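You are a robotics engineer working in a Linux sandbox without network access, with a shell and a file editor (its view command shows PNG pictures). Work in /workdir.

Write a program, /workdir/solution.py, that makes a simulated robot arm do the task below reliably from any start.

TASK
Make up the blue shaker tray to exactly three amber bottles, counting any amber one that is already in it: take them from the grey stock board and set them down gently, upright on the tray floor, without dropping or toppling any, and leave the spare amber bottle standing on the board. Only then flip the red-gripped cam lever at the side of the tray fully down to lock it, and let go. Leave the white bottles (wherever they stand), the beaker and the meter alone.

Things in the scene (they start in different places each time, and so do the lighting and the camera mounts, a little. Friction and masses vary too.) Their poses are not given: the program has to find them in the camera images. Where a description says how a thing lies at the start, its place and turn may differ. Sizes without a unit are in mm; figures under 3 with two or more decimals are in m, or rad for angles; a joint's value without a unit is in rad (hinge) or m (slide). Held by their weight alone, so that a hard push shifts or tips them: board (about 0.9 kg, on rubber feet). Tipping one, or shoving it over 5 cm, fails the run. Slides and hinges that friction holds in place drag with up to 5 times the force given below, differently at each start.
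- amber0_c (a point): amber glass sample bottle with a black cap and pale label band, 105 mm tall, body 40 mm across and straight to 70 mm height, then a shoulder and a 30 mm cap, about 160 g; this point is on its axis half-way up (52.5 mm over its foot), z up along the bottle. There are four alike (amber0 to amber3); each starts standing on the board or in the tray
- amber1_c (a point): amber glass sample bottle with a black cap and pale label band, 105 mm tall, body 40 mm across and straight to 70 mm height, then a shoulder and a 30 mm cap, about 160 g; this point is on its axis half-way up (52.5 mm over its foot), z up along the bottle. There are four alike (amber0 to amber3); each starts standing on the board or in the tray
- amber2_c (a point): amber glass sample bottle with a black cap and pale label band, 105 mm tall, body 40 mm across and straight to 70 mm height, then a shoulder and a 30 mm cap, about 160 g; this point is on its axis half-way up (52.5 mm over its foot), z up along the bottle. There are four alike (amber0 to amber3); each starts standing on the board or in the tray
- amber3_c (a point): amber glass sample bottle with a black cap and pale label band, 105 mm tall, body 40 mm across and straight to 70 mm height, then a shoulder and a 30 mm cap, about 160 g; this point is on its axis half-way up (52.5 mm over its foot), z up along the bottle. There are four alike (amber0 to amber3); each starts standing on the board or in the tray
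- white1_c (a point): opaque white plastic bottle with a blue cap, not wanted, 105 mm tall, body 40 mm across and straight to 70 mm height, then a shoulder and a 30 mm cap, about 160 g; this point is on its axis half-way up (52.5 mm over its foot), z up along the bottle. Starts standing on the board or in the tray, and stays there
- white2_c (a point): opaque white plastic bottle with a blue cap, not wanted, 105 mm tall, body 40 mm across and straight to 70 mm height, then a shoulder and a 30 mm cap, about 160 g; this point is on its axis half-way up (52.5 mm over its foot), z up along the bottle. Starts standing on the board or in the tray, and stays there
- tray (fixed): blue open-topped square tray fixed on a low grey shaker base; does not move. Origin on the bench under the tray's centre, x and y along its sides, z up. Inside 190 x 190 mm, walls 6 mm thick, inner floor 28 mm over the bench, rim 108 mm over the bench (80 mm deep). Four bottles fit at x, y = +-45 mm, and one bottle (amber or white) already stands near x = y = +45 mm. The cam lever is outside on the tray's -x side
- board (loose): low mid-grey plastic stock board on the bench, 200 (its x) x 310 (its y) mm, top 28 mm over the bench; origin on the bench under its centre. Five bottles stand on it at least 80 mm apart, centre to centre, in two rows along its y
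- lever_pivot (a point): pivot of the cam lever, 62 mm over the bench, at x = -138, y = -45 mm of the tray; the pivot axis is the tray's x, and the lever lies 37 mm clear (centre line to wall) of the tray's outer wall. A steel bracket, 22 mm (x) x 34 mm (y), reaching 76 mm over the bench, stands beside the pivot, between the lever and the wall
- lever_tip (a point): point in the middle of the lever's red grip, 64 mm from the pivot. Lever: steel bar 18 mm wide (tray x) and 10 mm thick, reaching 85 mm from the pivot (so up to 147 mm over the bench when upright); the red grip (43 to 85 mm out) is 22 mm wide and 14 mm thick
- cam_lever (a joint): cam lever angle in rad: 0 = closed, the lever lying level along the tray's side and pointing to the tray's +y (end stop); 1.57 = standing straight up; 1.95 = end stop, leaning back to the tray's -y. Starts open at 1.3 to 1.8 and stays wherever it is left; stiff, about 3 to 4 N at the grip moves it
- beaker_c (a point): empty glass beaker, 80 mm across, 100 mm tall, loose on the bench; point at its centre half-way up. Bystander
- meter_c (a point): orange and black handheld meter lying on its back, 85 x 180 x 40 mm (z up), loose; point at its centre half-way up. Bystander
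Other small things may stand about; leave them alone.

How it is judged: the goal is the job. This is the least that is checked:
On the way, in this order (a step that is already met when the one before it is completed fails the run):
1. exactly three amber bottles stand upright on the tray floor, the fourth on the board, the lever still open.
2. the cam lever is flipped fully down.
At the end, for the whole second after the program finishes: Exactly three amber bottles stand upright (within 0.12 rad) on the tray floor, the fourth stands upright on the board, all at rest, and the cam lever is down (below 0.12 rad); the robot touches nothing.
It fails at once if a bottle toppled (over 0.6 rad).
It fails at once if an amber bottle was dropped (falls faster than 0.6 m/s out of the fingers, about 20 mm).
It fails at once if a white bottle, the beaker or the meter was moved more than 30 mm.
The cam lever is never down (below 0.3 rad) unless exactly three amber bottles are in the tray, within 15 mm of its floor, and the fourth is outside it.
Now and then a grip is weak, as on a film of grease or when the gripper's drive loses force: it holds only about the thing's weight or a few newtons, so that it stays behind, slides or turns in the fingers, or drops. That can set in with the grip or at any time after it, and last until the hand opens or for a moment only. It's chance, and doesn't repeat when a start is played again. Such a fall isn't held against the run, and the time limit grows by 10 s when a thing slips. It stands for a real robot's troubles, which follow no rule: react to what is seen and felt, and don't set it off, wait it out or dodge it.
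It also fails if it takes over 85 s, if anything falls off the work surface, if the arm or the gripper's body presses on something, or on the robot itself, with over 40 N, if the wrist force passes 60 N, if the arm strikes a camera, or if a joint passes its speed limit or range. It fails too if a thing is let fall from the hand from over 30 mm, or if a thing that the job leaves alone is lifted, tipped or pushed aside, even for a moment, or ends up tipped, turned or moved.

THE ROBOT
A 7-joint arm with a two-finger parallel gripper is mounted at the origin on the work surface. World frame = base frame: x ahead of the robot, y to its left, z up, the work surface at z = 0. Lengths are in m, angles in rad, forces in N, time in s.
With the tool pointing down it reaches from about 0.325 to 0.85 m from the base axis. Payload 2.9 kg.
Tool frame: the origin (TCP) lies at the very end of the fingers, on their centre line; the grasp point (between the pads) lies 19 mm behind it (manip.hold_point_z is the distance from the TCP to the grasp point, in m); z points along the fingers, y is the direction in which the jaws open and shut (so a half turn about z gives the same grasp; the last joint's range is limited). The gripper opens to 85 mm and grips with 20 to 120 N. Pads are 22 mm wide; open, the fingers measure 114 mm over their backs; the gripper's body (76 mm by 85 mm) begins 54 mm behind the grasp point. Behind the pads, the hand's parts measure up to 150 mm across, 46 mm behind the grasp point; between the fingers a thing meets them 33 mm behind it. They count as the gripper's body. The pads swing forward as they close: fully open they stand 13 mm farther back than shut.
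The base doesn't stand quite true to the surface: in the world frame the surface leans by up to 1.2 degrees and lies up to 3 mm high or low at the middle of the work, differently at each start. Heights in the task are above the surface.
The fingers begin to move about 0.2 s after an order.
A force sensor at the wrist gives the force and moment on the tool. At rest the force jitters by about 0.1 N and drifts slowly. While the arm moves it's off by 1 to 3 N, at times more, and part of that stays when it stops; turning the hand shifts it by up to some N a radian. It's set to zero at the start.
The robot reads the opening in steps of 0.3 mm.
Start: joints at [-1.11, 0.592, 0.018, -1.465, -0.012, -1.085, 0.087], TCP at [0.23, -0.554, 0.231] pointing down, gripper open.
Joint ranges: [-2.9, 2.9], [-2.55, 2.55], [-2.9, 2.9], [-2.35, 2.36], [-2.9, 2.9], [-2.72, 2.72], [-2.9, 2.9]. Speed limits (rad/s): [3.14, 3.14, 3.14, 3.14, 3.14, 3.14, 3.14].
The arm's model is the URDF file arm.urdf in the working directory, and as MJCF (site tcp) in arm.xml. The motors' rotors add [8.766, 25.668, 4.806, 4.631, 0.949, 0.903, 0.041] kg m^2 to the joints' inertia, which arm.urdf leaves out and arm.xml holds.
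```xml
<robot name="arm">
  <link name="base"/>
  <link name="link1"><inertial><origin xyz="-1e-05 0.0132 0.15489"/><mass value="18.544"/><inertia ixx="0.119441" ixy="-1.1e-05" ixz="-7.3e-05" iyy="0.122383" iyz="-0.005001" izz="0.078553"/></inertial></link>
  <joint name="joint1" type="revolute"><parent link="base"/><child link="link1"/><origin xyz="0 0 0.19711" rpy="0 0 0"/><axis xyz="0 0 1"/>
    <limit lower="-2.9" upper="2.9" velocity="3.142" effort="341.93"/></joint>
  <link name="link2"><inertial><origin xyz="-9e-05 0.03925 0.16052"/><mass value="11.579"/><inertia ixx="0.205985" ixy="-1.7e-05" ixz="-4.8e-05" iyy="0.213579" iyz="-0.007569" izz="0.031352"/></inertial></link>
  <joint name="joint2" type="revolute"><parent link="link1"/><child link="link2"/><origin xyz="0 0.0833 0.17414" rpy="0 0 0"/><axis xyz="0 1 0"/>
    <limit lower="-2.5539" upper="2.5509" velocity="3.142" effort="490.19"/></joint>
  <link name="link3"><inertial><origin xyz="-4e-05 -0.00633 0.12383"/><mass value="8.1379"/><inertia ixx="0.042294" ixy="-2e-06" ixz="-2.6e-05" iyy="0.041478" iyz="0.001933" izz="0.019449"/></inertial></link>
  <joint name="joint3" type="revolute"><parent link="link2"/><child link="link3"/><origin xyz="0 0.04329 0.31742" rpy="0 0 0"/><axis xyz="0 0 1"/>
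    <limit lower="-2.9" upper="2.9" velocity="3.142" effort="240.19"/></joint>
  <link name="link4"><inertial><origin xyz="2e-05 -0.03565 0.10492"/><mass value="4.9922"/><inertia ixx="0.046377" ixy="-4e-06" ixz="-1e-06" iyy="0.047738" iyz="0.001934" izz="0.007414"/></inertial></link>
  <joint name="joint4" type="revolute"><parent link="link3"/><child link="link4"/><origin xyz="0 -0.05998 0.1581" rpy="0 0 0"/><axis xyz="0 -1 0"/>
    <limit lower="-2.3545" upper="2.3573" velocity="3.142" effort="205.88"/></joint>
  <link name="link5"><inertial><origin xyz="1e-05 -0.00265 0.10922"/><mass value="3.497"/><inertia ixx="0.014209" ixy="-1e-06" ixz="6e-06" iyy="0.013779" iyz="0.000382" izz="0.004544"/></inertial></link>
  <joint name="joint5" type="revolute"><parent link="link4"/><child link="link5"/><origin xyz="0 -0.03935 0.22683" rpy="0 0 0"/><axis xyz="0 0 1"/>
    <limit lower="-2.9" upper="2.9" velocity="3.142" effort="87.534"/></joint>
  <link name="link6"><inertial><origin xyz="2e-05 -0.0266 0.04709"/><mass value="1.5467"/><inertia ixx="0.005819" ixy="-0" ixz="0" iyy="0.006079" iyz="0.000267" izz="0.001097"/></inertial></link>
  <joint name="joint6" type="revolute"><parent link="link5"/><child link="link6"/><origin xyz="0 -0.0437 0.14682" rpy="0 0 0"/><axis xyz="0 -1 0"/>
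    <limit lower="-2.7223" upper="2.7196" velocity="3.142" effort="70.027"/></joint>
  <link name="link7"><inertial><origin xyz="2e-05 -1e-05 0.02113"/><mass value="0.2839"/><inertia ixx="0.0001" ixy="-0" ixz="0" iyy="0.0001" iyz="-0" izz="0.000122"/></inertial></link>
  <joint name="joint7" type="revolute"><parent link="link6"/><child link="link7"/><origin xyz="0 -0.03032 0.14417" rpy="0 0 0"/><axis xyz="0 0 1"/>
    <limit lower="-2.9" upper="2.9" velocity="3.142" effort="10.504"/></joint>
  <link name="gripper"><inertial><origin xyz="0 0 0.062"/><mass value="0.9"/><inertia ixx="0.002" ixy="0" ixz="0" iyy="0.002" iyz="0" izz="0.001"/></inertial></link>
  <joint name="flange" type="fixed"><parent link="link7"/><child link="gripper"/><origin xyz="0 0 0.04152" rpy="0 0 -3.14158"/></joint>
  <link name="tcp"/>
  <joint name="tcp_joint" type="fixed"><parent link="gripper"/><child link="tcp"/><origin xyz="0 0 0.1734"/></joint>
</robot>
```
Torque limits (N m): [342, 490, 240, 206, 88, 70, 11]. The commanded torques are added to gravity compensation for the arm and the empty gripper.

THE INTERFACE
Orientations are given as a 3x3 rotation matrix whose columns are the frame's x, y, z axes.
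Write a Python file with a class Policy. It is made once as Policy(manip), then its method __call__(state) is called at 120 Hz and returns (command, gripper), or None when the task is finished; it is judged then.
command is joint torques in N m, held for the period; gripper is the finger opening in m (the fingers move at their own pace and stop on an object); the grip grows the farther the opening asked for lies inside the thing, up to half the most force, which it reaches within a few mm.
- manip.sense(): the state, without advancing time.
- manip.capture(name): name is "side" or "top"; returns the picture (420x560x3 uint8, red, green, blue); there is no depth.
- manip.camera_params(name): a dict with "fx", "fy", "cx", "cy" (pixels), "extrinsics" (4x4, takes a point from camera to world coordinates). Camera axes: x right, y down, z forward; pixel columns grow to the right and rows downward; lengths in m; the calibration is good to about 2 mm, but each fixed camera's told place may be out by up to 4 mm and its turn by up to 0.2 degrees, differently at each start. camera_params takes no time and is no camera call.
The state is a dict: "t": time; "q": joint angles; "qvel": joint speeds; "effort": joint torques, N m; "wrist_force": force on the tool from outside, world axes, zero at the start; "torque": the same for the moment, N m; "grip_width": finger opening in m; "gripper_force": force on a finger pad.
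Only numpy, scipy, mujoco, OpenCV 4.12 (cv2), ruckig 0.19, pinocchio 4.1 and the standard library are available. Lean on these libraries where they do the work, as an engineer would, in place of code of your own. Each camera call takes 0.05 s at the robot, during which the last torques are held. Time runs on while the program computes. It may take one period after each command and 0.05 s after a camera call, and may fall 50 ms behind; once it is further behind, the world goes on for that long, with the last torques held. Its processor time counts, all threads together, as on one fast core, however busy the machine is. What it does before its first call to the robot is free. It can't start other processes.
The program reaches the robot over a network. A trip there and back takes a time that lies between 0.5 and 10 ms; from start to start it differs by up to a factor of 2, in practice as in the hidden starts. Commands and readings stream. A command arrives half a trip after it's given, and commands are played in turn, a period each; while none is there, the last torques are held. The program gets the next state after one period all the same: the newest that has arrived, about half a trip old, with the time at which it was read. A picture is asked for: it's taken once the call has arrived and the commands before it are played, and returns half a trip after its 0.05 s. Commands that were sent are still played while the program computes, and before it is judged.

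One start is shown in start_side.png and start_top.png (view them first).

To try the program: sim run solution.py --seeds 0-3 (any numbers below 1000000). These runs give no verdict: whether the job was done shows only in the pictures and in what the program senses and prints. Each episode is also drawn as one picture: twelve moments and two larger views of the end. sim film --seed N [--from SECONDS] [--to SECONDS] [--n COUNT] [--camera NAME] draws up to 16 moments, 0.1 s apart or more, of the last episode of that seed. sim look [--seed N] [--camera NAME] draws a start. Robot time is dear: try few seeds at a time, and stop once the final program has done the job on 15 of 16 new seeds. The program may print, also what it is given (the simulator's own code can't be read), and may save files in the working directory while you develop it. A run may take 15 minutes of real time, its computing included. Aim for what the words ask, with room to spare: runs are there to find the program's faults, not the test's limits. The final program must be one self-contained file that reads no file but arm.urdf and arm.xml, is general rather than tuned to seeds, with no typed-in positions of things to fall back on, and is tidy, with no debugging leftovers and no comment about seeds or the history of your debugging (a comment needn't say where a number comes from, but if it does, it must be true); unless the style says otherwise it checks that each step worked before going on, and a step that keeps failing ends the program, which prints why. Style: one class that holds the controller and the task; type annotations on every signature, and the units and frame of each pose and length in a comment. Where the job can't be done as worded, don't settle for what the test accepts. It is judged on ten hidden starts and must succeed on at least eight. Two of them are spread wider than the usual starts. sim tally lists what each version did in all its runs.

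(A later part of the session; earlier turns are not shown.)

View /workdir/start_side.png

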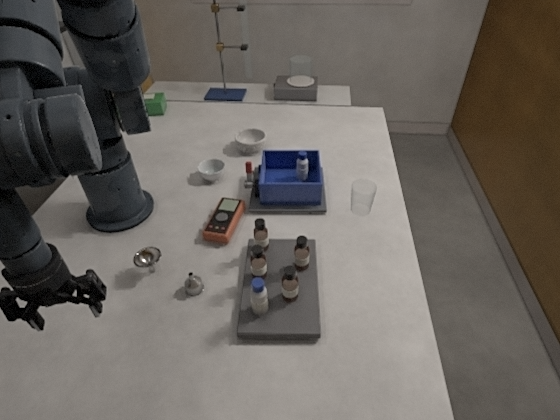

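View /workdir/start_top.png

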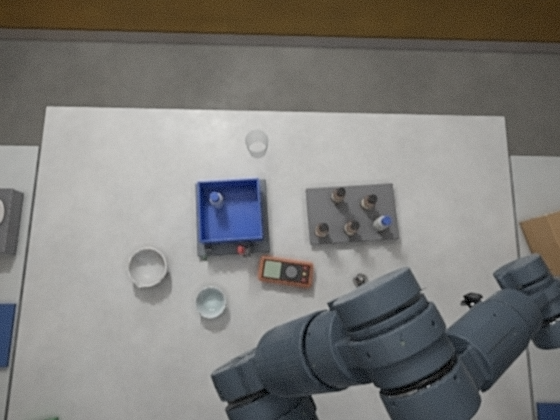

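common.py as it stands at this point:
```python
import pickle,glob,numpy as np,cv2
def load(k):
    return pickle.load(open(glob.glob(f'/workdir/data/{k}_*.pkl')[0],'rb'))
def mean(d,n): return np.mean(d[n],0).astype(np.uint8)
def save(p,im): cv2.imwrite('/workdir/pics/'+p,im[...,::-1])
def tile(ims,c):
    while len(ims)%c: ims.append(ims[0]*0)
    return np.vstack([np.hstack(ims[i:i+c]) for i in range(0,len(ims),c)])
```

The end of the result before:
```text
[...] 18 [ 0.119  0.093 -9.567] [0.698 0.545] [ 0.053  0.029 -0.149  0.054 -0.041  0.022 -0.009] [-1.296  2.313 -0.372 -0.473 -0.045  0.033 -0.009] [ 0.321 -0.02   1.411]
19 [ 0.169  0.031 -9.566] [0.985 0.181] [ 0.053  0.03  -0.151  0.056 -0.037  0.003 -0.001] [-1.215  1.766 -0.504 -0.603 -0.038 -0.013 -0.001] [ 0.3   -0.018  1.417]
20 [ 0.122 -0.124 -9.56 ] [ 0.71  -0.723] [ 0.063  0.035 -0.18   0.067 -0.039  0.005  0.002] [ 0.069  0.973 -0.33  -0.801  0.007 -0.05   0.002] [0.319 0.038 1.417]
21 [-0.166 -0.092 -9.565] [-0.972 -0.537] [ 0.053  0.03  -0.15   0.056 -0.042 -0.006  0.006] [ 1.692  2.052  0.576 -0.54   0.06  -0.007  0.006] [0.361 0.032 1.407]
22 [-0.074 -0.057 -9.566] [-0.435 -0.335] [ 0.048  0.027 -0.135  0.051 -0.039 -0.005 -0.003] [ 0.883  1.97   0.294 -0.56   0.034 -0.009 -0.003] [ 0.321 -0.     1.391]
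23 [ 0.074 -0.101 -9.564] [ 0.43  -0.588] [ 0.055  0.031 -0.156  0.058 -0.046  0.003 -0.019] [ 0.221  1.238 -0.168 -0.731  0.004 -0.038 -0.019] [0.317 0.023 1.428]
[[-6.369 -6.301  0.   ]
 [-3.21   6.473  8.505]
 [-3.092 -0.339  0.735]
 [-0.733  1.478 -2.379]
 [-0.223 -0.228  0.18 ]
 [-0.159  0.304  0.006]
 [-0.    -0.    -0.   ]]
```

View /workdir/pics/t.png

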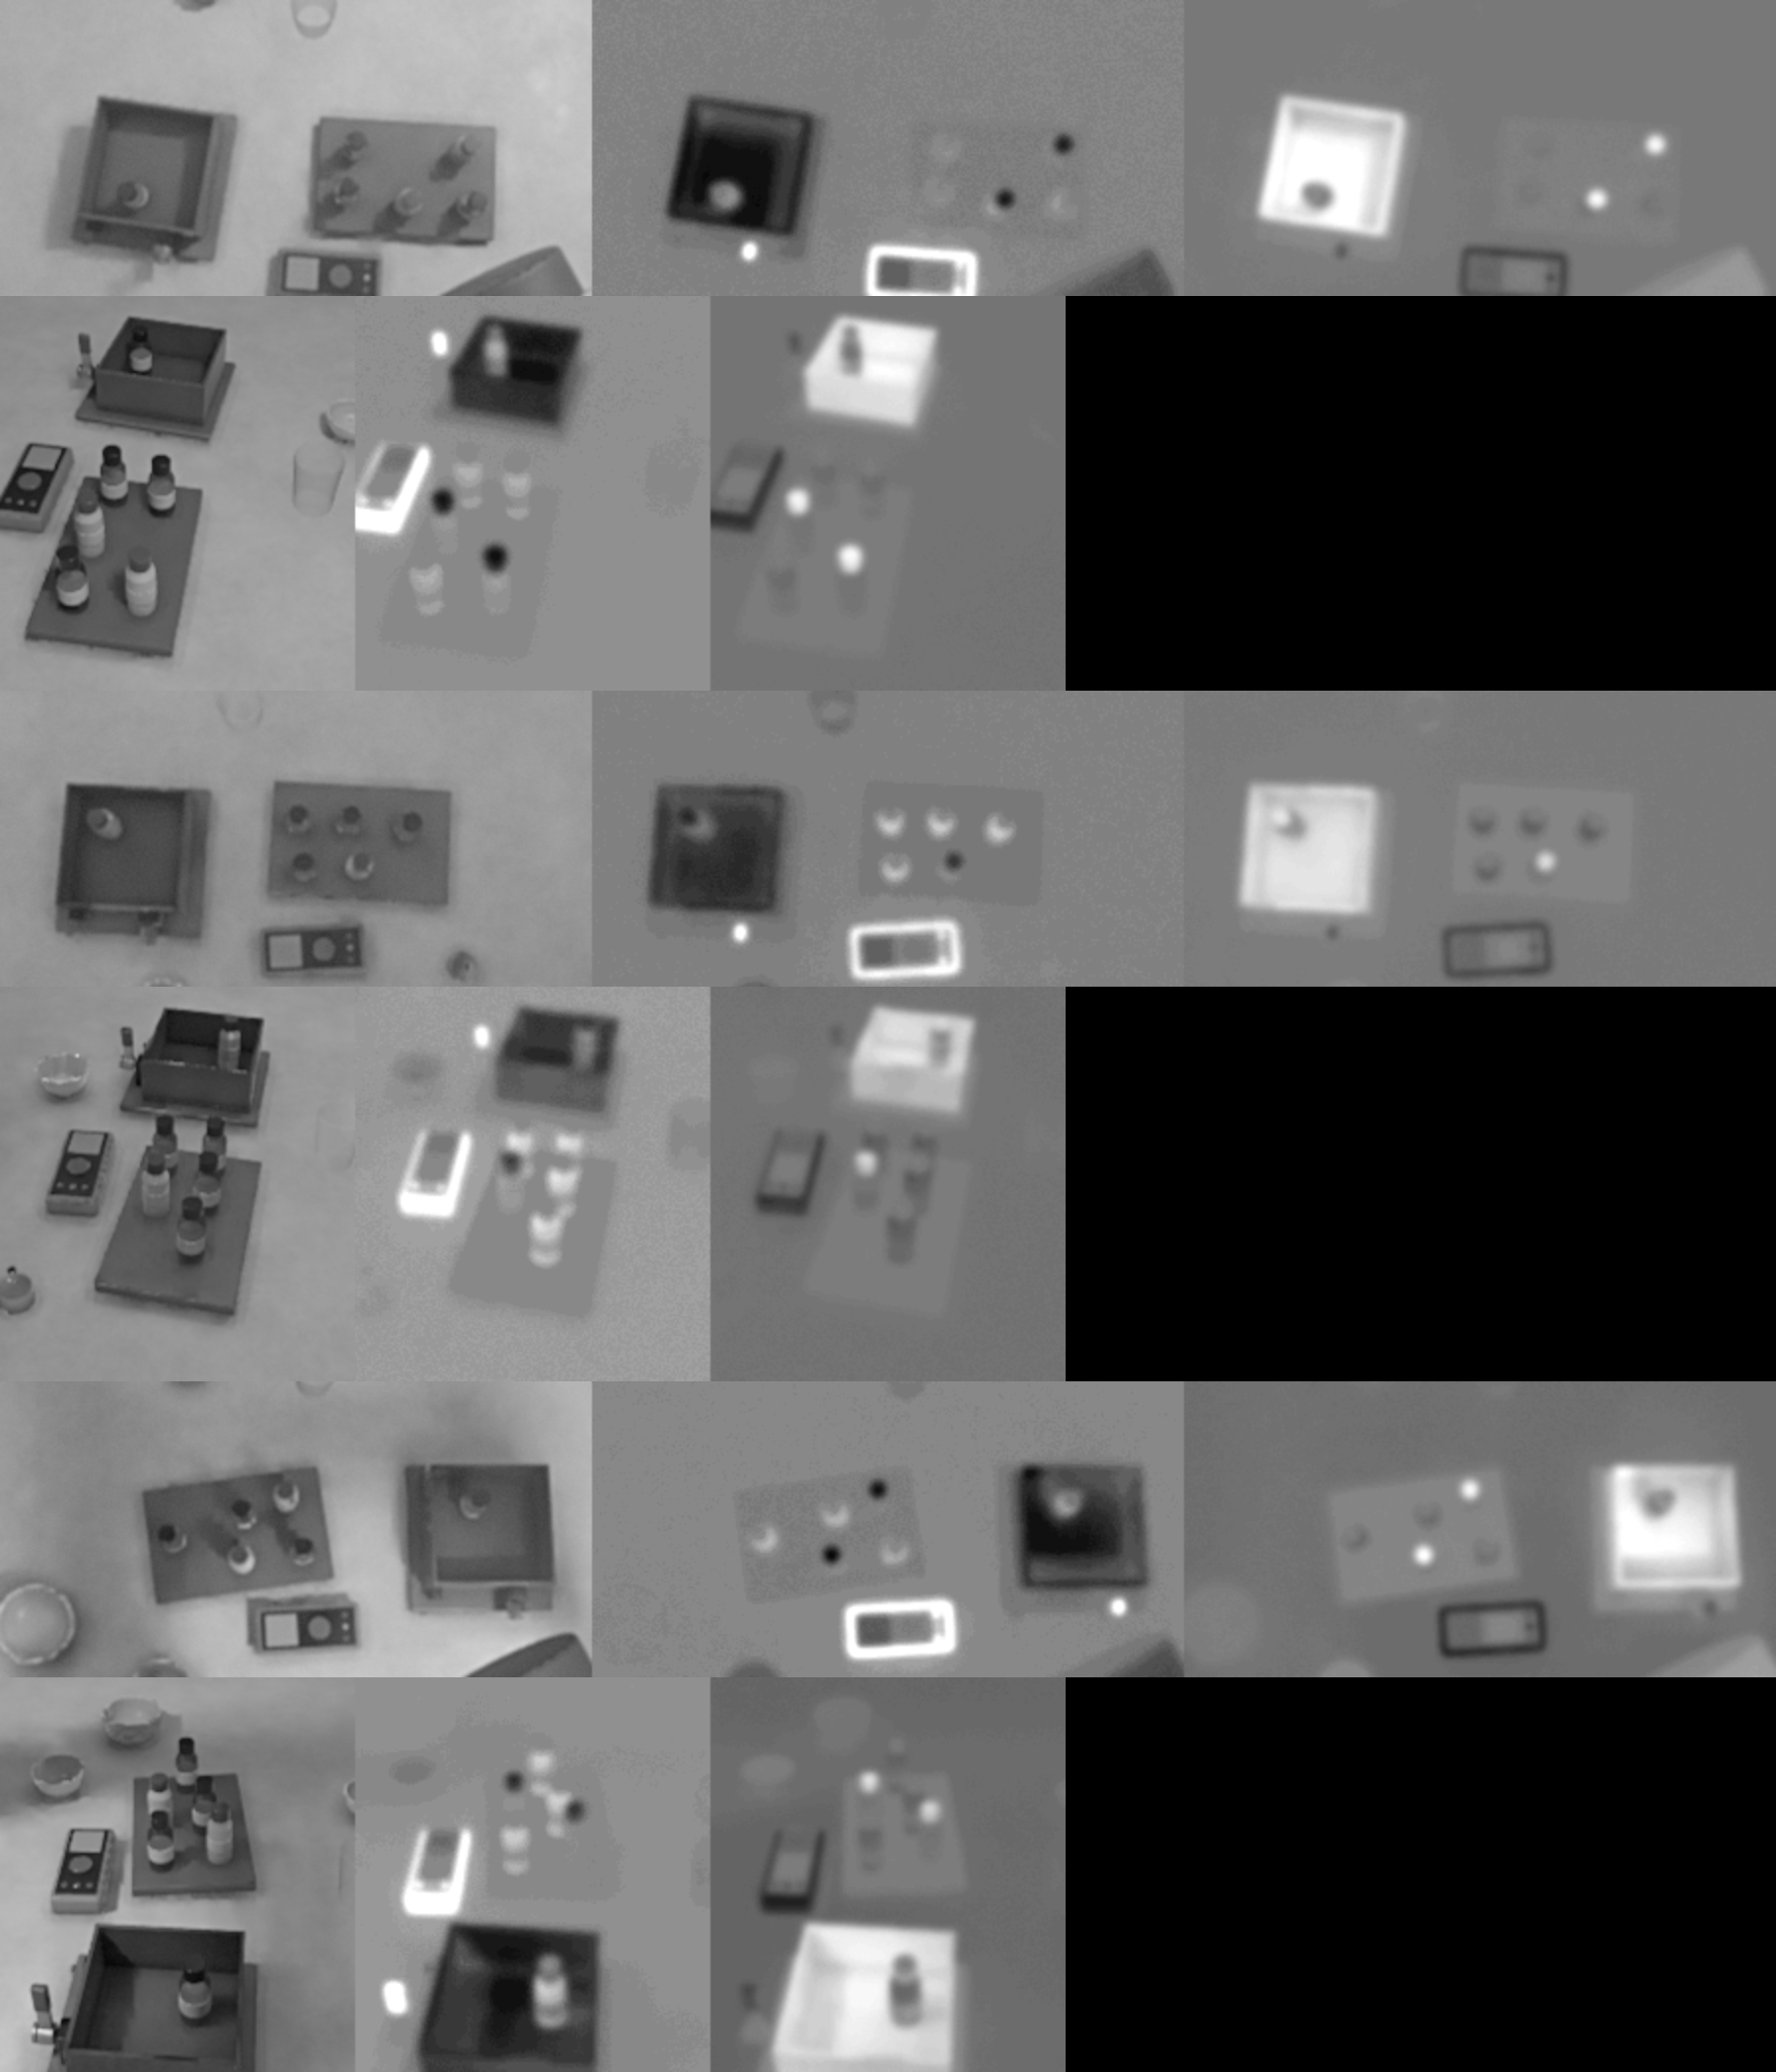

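```bash
cd /workdir; cat > p1.py <<'E'
from common import *
import mujoco,time
from scipy.spatial.transform import Rotation as Rot
from scipy.optimize import minimize
m=mujoco.MjModel.from_xml_path('arm.xml');md=mujoco.MjData(m)
np.set_printoptions(precision=1,suppress=True,linewidth=170)
def bench(s):
    md.qpos[:]=s['q'];A=[]
    for g in np.eye(3):
        m.opt.gravity[:]=g;mujoco.mj_forward(m,md);A.append(md.qfrc_bias.copy())
    g=np.linalg.lstsq(np.array(A).T,s['effort'],rcond=None)[0]
    R=Rot.align_vectors([-g/np.linalg.norm(g)],[[0,0,1]])[0].as_matrix()
    T=np.eye(4);T[:3,:3]=R;c=np.array([.5875,0,0]);T[:3,3]=c-R@c
    return T
def view(d,n):
    p=d[n+'_p'];E=np.linalg.inv(bench(d['state']))@p['extrinsics']
    K=np.array([[p['fx'],0,p['cx']],[0,p['fy'],p['cy']],[0,0,1]])
    return dict(P=K@np.linalg.inv(E)[:3],eye=E[:3,3],im=np.mean(d[n],0).astype(np.float32))
def proj(v,X):
    h=X@v['P'][:,:3].T+v['P'][:,3];return h[...,:2]/h[...,2:]
def back(v,uv,z):
    r=np.linalg.solve(v['P'][:,:3],[*uv,1]);return v['eye']+r*(z-v['eye'][2])/r[2]
def samp(im,uv):
    s=uv.shape[:-1];u=uv.reshape(-1,s[-1],2).astype(np.float32)
    return cv2.remap(im,u,None,cv2.INTER_CUBIC,borderMode=cv2.BORDER_REPLICATE).reshape(*s,*im.shape[2:])
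if __name__=='__main__':
  out=[]
  for k in range(24):
    d=load(k);t=view(d,'top');s=view(d,'side')
    def blobs(v):
        b=v['im'][...,2]-v['im'][...,0];b=b-np.median(b)
        n,l,st,c=cv2.connectedComponentsWithStats((b>35).astype(np.uint8))
        return [back(v,c[i],z) for i in range(1,n) if 30<st[i,4]<200 for z in [.131 if v is t else .126]]
    for a in blobs(t):
        for b in blobs(s):
            if np.linalg.norm(a-b)<.03:
                print(k,a[:2]*1e3,(b-a)[:2]*1e3)
                if b[1]<-.13: out.append((k,b))
  ims=[]
  for k,b in out[:8]:
    v=view(load(k),'side');dd=b-v['eye'];dd[2]=0;dd/=np.linalg.norm(dd);l=np.array([dd[1],-dd[0],0])
    u,z=np.meshgrid(np.arange(-35,35,.3)*1e-3,np.arange(130,-30,-.3)*1e-3)
    X=np.array([b[0],b[1],.028])+u[...,None]*l+z[...,None]*[0,0,1]
    ims.append((samp(v['im'],proj(v,X))*1.5).clip(0,255).astype(np.uint8))
  save('t.png',np.hstack(ims))
E
python p1.py; python -c "
from common import *
z=lambda im:cv2.resize((im*1.5).clip(0,255).astype(np.uint8),None,fx=12,fy=12,interpolation=cv2.INTER_CUBIC)
save('s.png',np.hstack([z(mean(load(4),'side')[235:315,235:325]),z(mean(load(14),'side')[245:325,215:295])]))"
```

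View /workdir/pics/t.png

View /workdir/pics/s.png

```text
0 [ 500.2 -184.3] [-4.1  0.1]
1 [531.  174.7] [  4.7 -15.1]
1 [530.9  85.4] [  5.1 -13.9]
2 [508.7  19.8] [0.8 0.5]
3 [ 562.2 -211.9] [-1.6  0.7]
4 [ 592.2 -339.1] [2.1 1.1]
4 [ 525.  -150.9] [1.7 1.3]
6 [ 502.6 -111.1] [1.9 4.8]
8 [ 562.7 -103.1] [-1.9 -6.3]
8 [ 555.9 -279.9] [-1.3 -1.6]
9 [667.2  27.8] [-0.6  9.9]
9 [578.5  18.8] [-3.1  8.6]
10 [612.2 118.4] [-7.6 -2. ]
10 [533.  215.6] [-8.7 -3.4]
11 [ 713.5 -215.1] [-0.1 10.2]
11 [ 627.3 -219.7] [-0.6 11.5]
12 [ 553.8 -378.2] [ 5.8 -0.8]
12 [ 463.1 -369.2] [ 3.7 -0.1]
14 [544.8 178.5] [ 0.8 -9.6]
14 [449. 355.] [  2.4 -12.8]
15 [ 527.6 -262. ] [ 1.1 -5.5]
15 [ 438.6 -167.3] [ 1.5 -5.2]
17 [580.3 327.2] [-1.5  0.2]
17 [496.4 231.1] [-0.5 -1.6]
18 [542.8  58. ] [-2.3 -7.2]
19 [504.7  90. ] [-2.2  6.3]
19 [501.2 176.7] [-1.3  7.1]
20 [586.4   4.4] [-0.3 -3.3]
20 [479.5  78.8] [ 0.3 -5.1]
21 [524.9   9.4] [-6.3 -4.1]
22 [628.3 189.1] [-0.4  6.4]
23 [ 585.5 -306.2] [-3.5  3.8]
```

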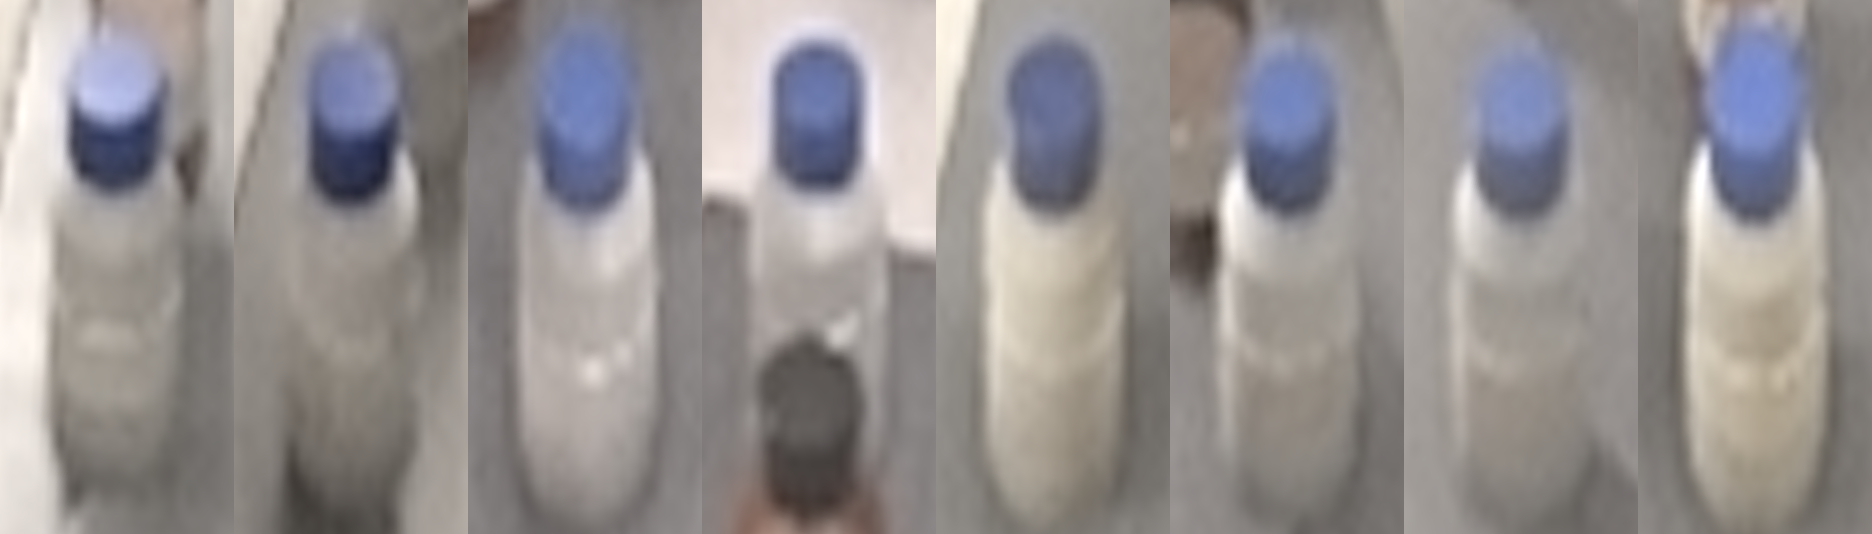

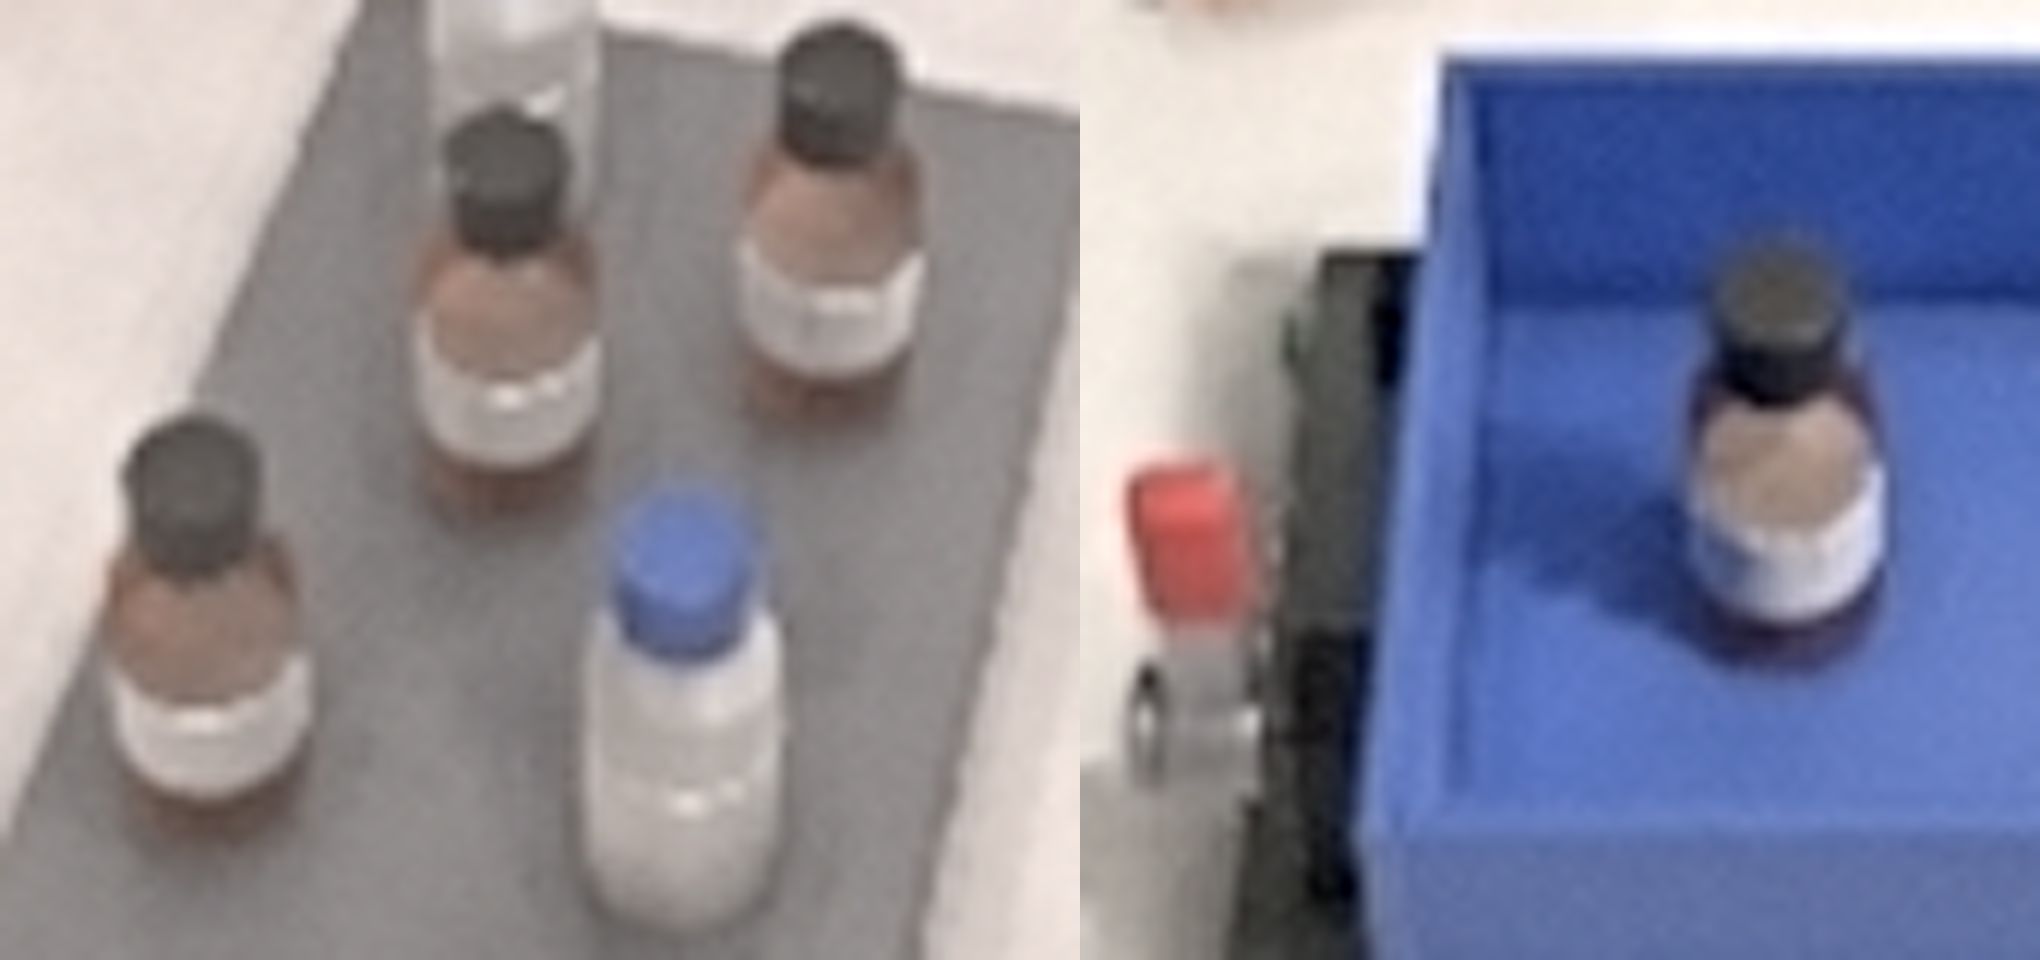

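```bash
cd /workdir; cat > p2.py <<'E'
from p1 import *
from scipy.ndimage import maximum_filter
import sys
MIX=np.array([[.299,.587,.114],[1,-1,0],[-.5,-.5,1]],np.float32) # luma, red, blue
def prep(v):
    im=v['im']; h,w=im.shape[:2]
    ref=np.median(im[h//4:3*h//4:4,w//4:3*w//4:4].reshape(-1,3),0)
    v['f']=(im/ref)@MIX.T; return v
def S(v,X):
    uv=proj(v,X).astype(np.float32)
    return cv2.remap(v['f'],uv.reshape(-1,X.shape[-2],2),None,cv2.INTER_LINEAR,borderMode=cv2.BORDER_REPLICATE).reshape(X.shape)
def place(pose,X):
    pose=np.asarray(pose);c,s=np.cos(pose[...,2:3]),np.sin(pose[...,2:3])
    x=pose[...,0:1]+c*X[:,0]-s*X[:,1];y=pose[...,1:2]+s*X[:,0]+c*X[:,1]
    return np.stack([x,y,np.broadcast_to(X[:,2],x.shape)],-1)
def rect(hx,hy,z,d,n=12):
    t=np.linspace(-.9,.9,n);o=np.ones(n)
    return np.vstack([np.c_[o*(hx+d),t*hy,o*z],np.c_[-o*(hx+d),t*hy,o*z],np.c_[t*hx,o*(hy+d),o*z],np.c_[t*hx,-o*(hy+d),o*z]])
def grid(*ax): return np.stack(np.meshgrid(*ax,indexing='ij'),-1).reshape(-1,len(ax))
def climb(f,x,steps):
    x=np.array(x,float)
    for st in steps:
        g=x+grid(*[np.arange(-3,4)*s if s else [0.] for s in st]); x=g[np.argmax(f(g))]
    return x
def soft(x): return np.sign(x)*np.sqrt(np.abs(x)+.02)-np.sign(x)*np.sqrt(.02)
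def tray_score(v,g,d):
    a=S(v,place(g,rect(.101,.101,.108,-d)));b=S(v,place(g,rect(.101,.101,.108,d)))
    e=a-b
    return soft(np.linalg.norm(e*[1,1,2],axis=-1)*np.where(e[...,2]>-.01,1,.3)).mean(-1)
def tray_coarse(v):
    m=(v['f'][...,2]>.3*v['f'][...,0]+.03).astype(np.uint8)
    cs,_=cv2.findContours(m,cv2.RETR_EXTERNAL,cv2.CHAIN_APPROX_NONE)
    best=None
    for c in cs:
        if cv2.contourArea(c)<300: continue
        P=np.array([back(v,u,.108)[:2] for u in cv2.convexHull(c)[:,0]],np.float32)
        ctr,sz,a=cv2.minAreaRect(P);e=abs(sz[0]-.205)+abs(sz[1]-.205)
        if best is None or e<best[0]: best=(e,np.array([*ctr,(np.radians(a)+np.pi/4)%(np.pi/2)-np.pi/4]))
    return best
def hull_score(v,pose,g,d):
    C=place(pose,grid([-.101,.101],[-.101,.101],[.020,.108]))
    uv=proj(v,C);i=cv2.convexHull(uv.astype(np.float32),returnPoints=False)[:,0];j=np.roll(i,-1)
    L=grid([-.101,.101],[-.101,.101],[.020,.108])
    keep=np.maximum(L[i,2],L[j,2])>.1;i,j=i[keep],j[keep]
    t=np.linspace(.08,.92,14)[:,None,None]
    X=(L[i]*(1-t)+L[j]*t).reshape(-1,3);n=(uv[j]-uv[i])[:,::-1]*[1,-1];n/=np.linalg.norm(n,axis=1)[:,None];n=np.tile(n,(14,1))
    u=proj(v,place(g,X))
    f=lambda w:cv2.remap(v['f'],w.astype(np.float32),None,cv2.INTER_LINEAR)
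    e=f(u-d*n)-f(u+d*n)
    return soft(2*e[...,2]+np.abs(e[...,0])*(e[...,2]>0)).mean(-1)
def board_score(v,g,d):
    e=(S(v,place(g,rect(.1,.155,.028,d)))-S(v,place(g,rect(.1,.155,.028,-d))))[...,0]
    return soft(np.clip(e,-.2,.2)).mean(-1)
def ring(r,z,a): a=np.radians(np.atleast_1d(a));return np.c_[r*np.cos(a),r*np.sin(a),np.full(len(a),z)]
def BS(v,xy,X):
    d=v['eye'][:2]-xy
    return S(v,place(np.c_[xy,np.arctan2(d[:,1],d[:,0])],X+[0,0,.028]))
def outline(top,d):
    near=np.arange(-80,81,20);R=.0145+d;B=.02+d
    if top: p=[ring(R,.105,np.arange(0,360,15)),ring(B,.048,near),ring(B,.018,near)]
    else: p=[ring(R,.105,near+180),ring(R,.083,near),ring(B,.048,near[2:-2]),ring(B,.018,near[2:-2])]+[ring(R,z,[-90,90]) for z in np.linspace(.085,.103,5)]+[ring(B,z,[-90,90]) for z in np.linspace(.02,.068,8)]
    return np.vstack(p)
def edge(v,xy,top):
    e=BS(v,xy,outline(top,.002))-BS(v,xy,outline(top,-.002))
    return soft(np.linalg.norm(e*[1,1.5,1.5],axis=-1)).mean(-1)
def cues(t,s,xy,off):
    full=np.arange(0,360,45)
    cap=BS(t,xy,ring(.008,.105,full)).mean(1); body=BS(t,xy,ring(.0165,.055,np.arange(-75,76,25))).mean(1)
    sur=np.median(BS(t,xy,ring(.036,.06,np.arange(0,360,30))),1)
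    xs=xy+off
    scap=BS(s,xs,ring(.0145,.094,[-35,0,35])).mean(1); sb=BS(s,xs,np.vstack([ring(.019,z,[-35,0,35]) for z in (.07,.06)])).mean(1)
    return cap,body,sur,scap,sb
if __name__=='__main__':
  ims=[];rows=[];R={}
  for k in range(24):
    d=load(k);t=prep(view(d,'top'));s=prep(view(d,'side'));t0=time.time()
    e,p0=tray_coarse(t)
    p=climb(lambda g:hull_score(t,p0,g,1.),p0,[(.003,.003,.015),(.001,.001,.005),(.0003,.0003,.002)])
    ps=climb(lambda g:hull_score(s,p,g,1.),p,[(.004,.007,0),(.0015,.002,0),(.0004,.0006,0)])
    off=(ps-p)[:2]
    g=grid(np.arange(.3,.9,.015),np.arange(-.55,.55,.015),np.arange(-.9,.91,.1));g=g[np.linalg.norm(g[:,:2]-p[:2],axis=1)>.2]
    sc=np.concatenate([board_score(t,c,.014) for c in np.array_split(g,4)]);b=g[sc.argmax()]
    b=climb(lambda g:board_score(t,g,.004),b,[(.004,.004,.025),(.001,.001,.006)])
    print(k,'tray',p*[1e3,1e3,57.3],(p-p0)*[1e3,1e3,57.3],'off',off*1e3,'board',b*[1e3,1e3,57.3],round(sc.max(),2),round(time.time()-t0,2))
    R[k]=(p,off,b)
    row=[];mp=[]
    for pose,hx,hy in ((b,.1,.155),(p,.085,.085)):
        ax,ay=np.arange(-hx,hx,.003),np.arange(-hy,hy,.003)
        xy=place(pose,grid(ax,ay,[0]))[:,:2]
        et,es=edge(t,xy,1),edge(s,xy+off,0)
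        cap,body,sur,scap,sb=cues(t,s,xy,off)
        if hx==.1: col=np.maximum(np.sqrt(np.maximum(body[:,1]-sur[:,1],0)*np.maximum(sb[:,1],0))*4,np.minimum(cap[:,2],scap[:,2])-np.maximum(sur[:,2],0))
        else: col=np.minimum(sur[:,2]-body[:,2],sur[:,2]-sb[:,2])
        M=np.hstack([(x.reshape(len(ax),-1)*600).clip(0,255) for x in (et,es,col*.7,(et+es+col)/2.5)]);M=np.pad(M,((0,68-len(ax)),(0,0)))
        mp.append(M)
    ims.append(np.hstack(mp).astype(np.uint8))
  pickle.dump(R,open('R.pk','wb'))
  cv2.imwrite('pics/t.png',cv2.applyColorMap(cv2.resize(tile(ims,2),None,fx=1.5,fy=1.5),cv2.COLORMAP_INFERNO))
E
python p2.py
```

View /workdir/pics/t.png

```text
0 tray [535.5 282.9  -7.9] [6.3 6.  0.4] off [-5.7  2.6] board [542.  -94.    4.3] 0.33 0.21
1 tray [ 564.  -250.7    7. ] [ 4.  -4.  -0.9] off [  6.5 -15.4] board [575.  175.   -1.1] 0.33 0.18
2 tray [ 560.8 -292.8    1.5] [ 7.3 -5.3  0.2] off [ 1.1 -2. ] board [540.  85.  -5.] 0.32 0.18
3 tray [599.8 256.5  -6.7] [8.7 4.7 0.3] off [-2.3 -2.8] board [ 616.  -129.    -6.8] 0.31 0.16
4 tray [574.4 165.1  -7.3] [ 6.7  2.  -0.3] off [-0.8  3.2] board [ 554.  -244.    -5.4] 0.33 0.17
5 tray [ 537.2 -102.5   -3.8] [ 5.7  0.7 -0.5] off [-1.1 -5. ] board [575.  316.   -8.9] 0.3 0.19
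6 tray [525.2 274.9  -1.9] [4.7 3.3 0.2] off [3.6 4.6] board [ 547.  -116.    -2.5] 0.32 0.18
7 tray [ 544.6 -261.6    4.6] [ 5.  -5.3 -0.9] off [-6.1  0. ] board [551.  111.    7.2] 0.31 0.19
8 tray [579.5 239.1   4.6] [6.3 5.  0.9] off [-0.4 -8.4] board [ 606.  -191.    -2.9] 0.33 0.19
9 tray [ 597.  -293.2   -5. ] [ 7.3 -4.7 -0.6] off [-0.4  3.4] board [611.  110.    5.7] 0.33 0.18
10 tray [ 571.3 -139.3   -6. ] [ 5.7 -2.6 -0.2] off [-4.8  3.2] board [571.  219.   -6.8] 0.28 0.18
11 tray [554.5 275.   -5.9] [4.7 6.  0.3] off [-3.6 12. ] board [ 662.  -130.     5.4] 0.33 0.18
12 tray [606.3  98.8  -8.2] [ 6.6  4.  -0.6] off [ 4.7 -5. ] board [ 519.  -279.    -6.1] 0.33 0.18
13 tray [ 605.7 -202.1   -4.5] [ 5.  -2.7 -0.4] off [-4.4 -2.6] board [643.  200.   -8.9] 0.31 0.17
14 tray [ 570.6 -304.2    6.5] [ 5.7 -7.7  0.1] off [ 3.6 -7.8] board [492.  269.    3.6] 0.3 0.18
15 tray [490.4 264.5  -7.3] [5.3 3.  0.4] off [ 1.9 -7.6] board [ 479.  -165.    -2.5] 0.33 0.18
16 tray [547.6 164.   -3.6] [ 2.3  5.7 -1. ] off [ -3.6 -10.2] board [ 518.  -233.     2.2] 0.32 0.18
17 tray [ 544.7 -186.9   -2.6] [ 5.3 -2.7  0.6] off [1.9 2.4] board [543.  237.    5.7] 0.33 0.19
18 tray [ 579.6 -264.6   -7.7] [ 6.  -3.3 -0.2] off [-1.1 -6.4] board [582.  148.    0.7] 0.33 0.18
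19 tray [ 571.3 -234.4   -6.8] [ 6.  -4.7  0.7] off [0.4 5. ] board [543.  177.    1.1] 0.33 0.17
20 tray [ 532.3 -336.4    0.2] [ 1.4 -8.7 -0.2] off [ 2.1 -0.6] board [528.   85.    8.3] 0.33 0.18
21 tray [564.1 304.5  -7.2] [5.7 5.3 0.1] off [ -5.5 -12. ] board [554.  -85.   -6.5] 0.31 0.18
22 tray [578.4 -98.5   2.4] [ 6.   0.7 -0.5] off [0.4 4.4] board [572.  267.    5.7] 0.31 0.17
23 tray [555.7 183.9  -7.4] [ 6.3  3.  -0.6] off [-8.4  0.6] board [ 531. -210.   -5.] 0.31 0.17
```

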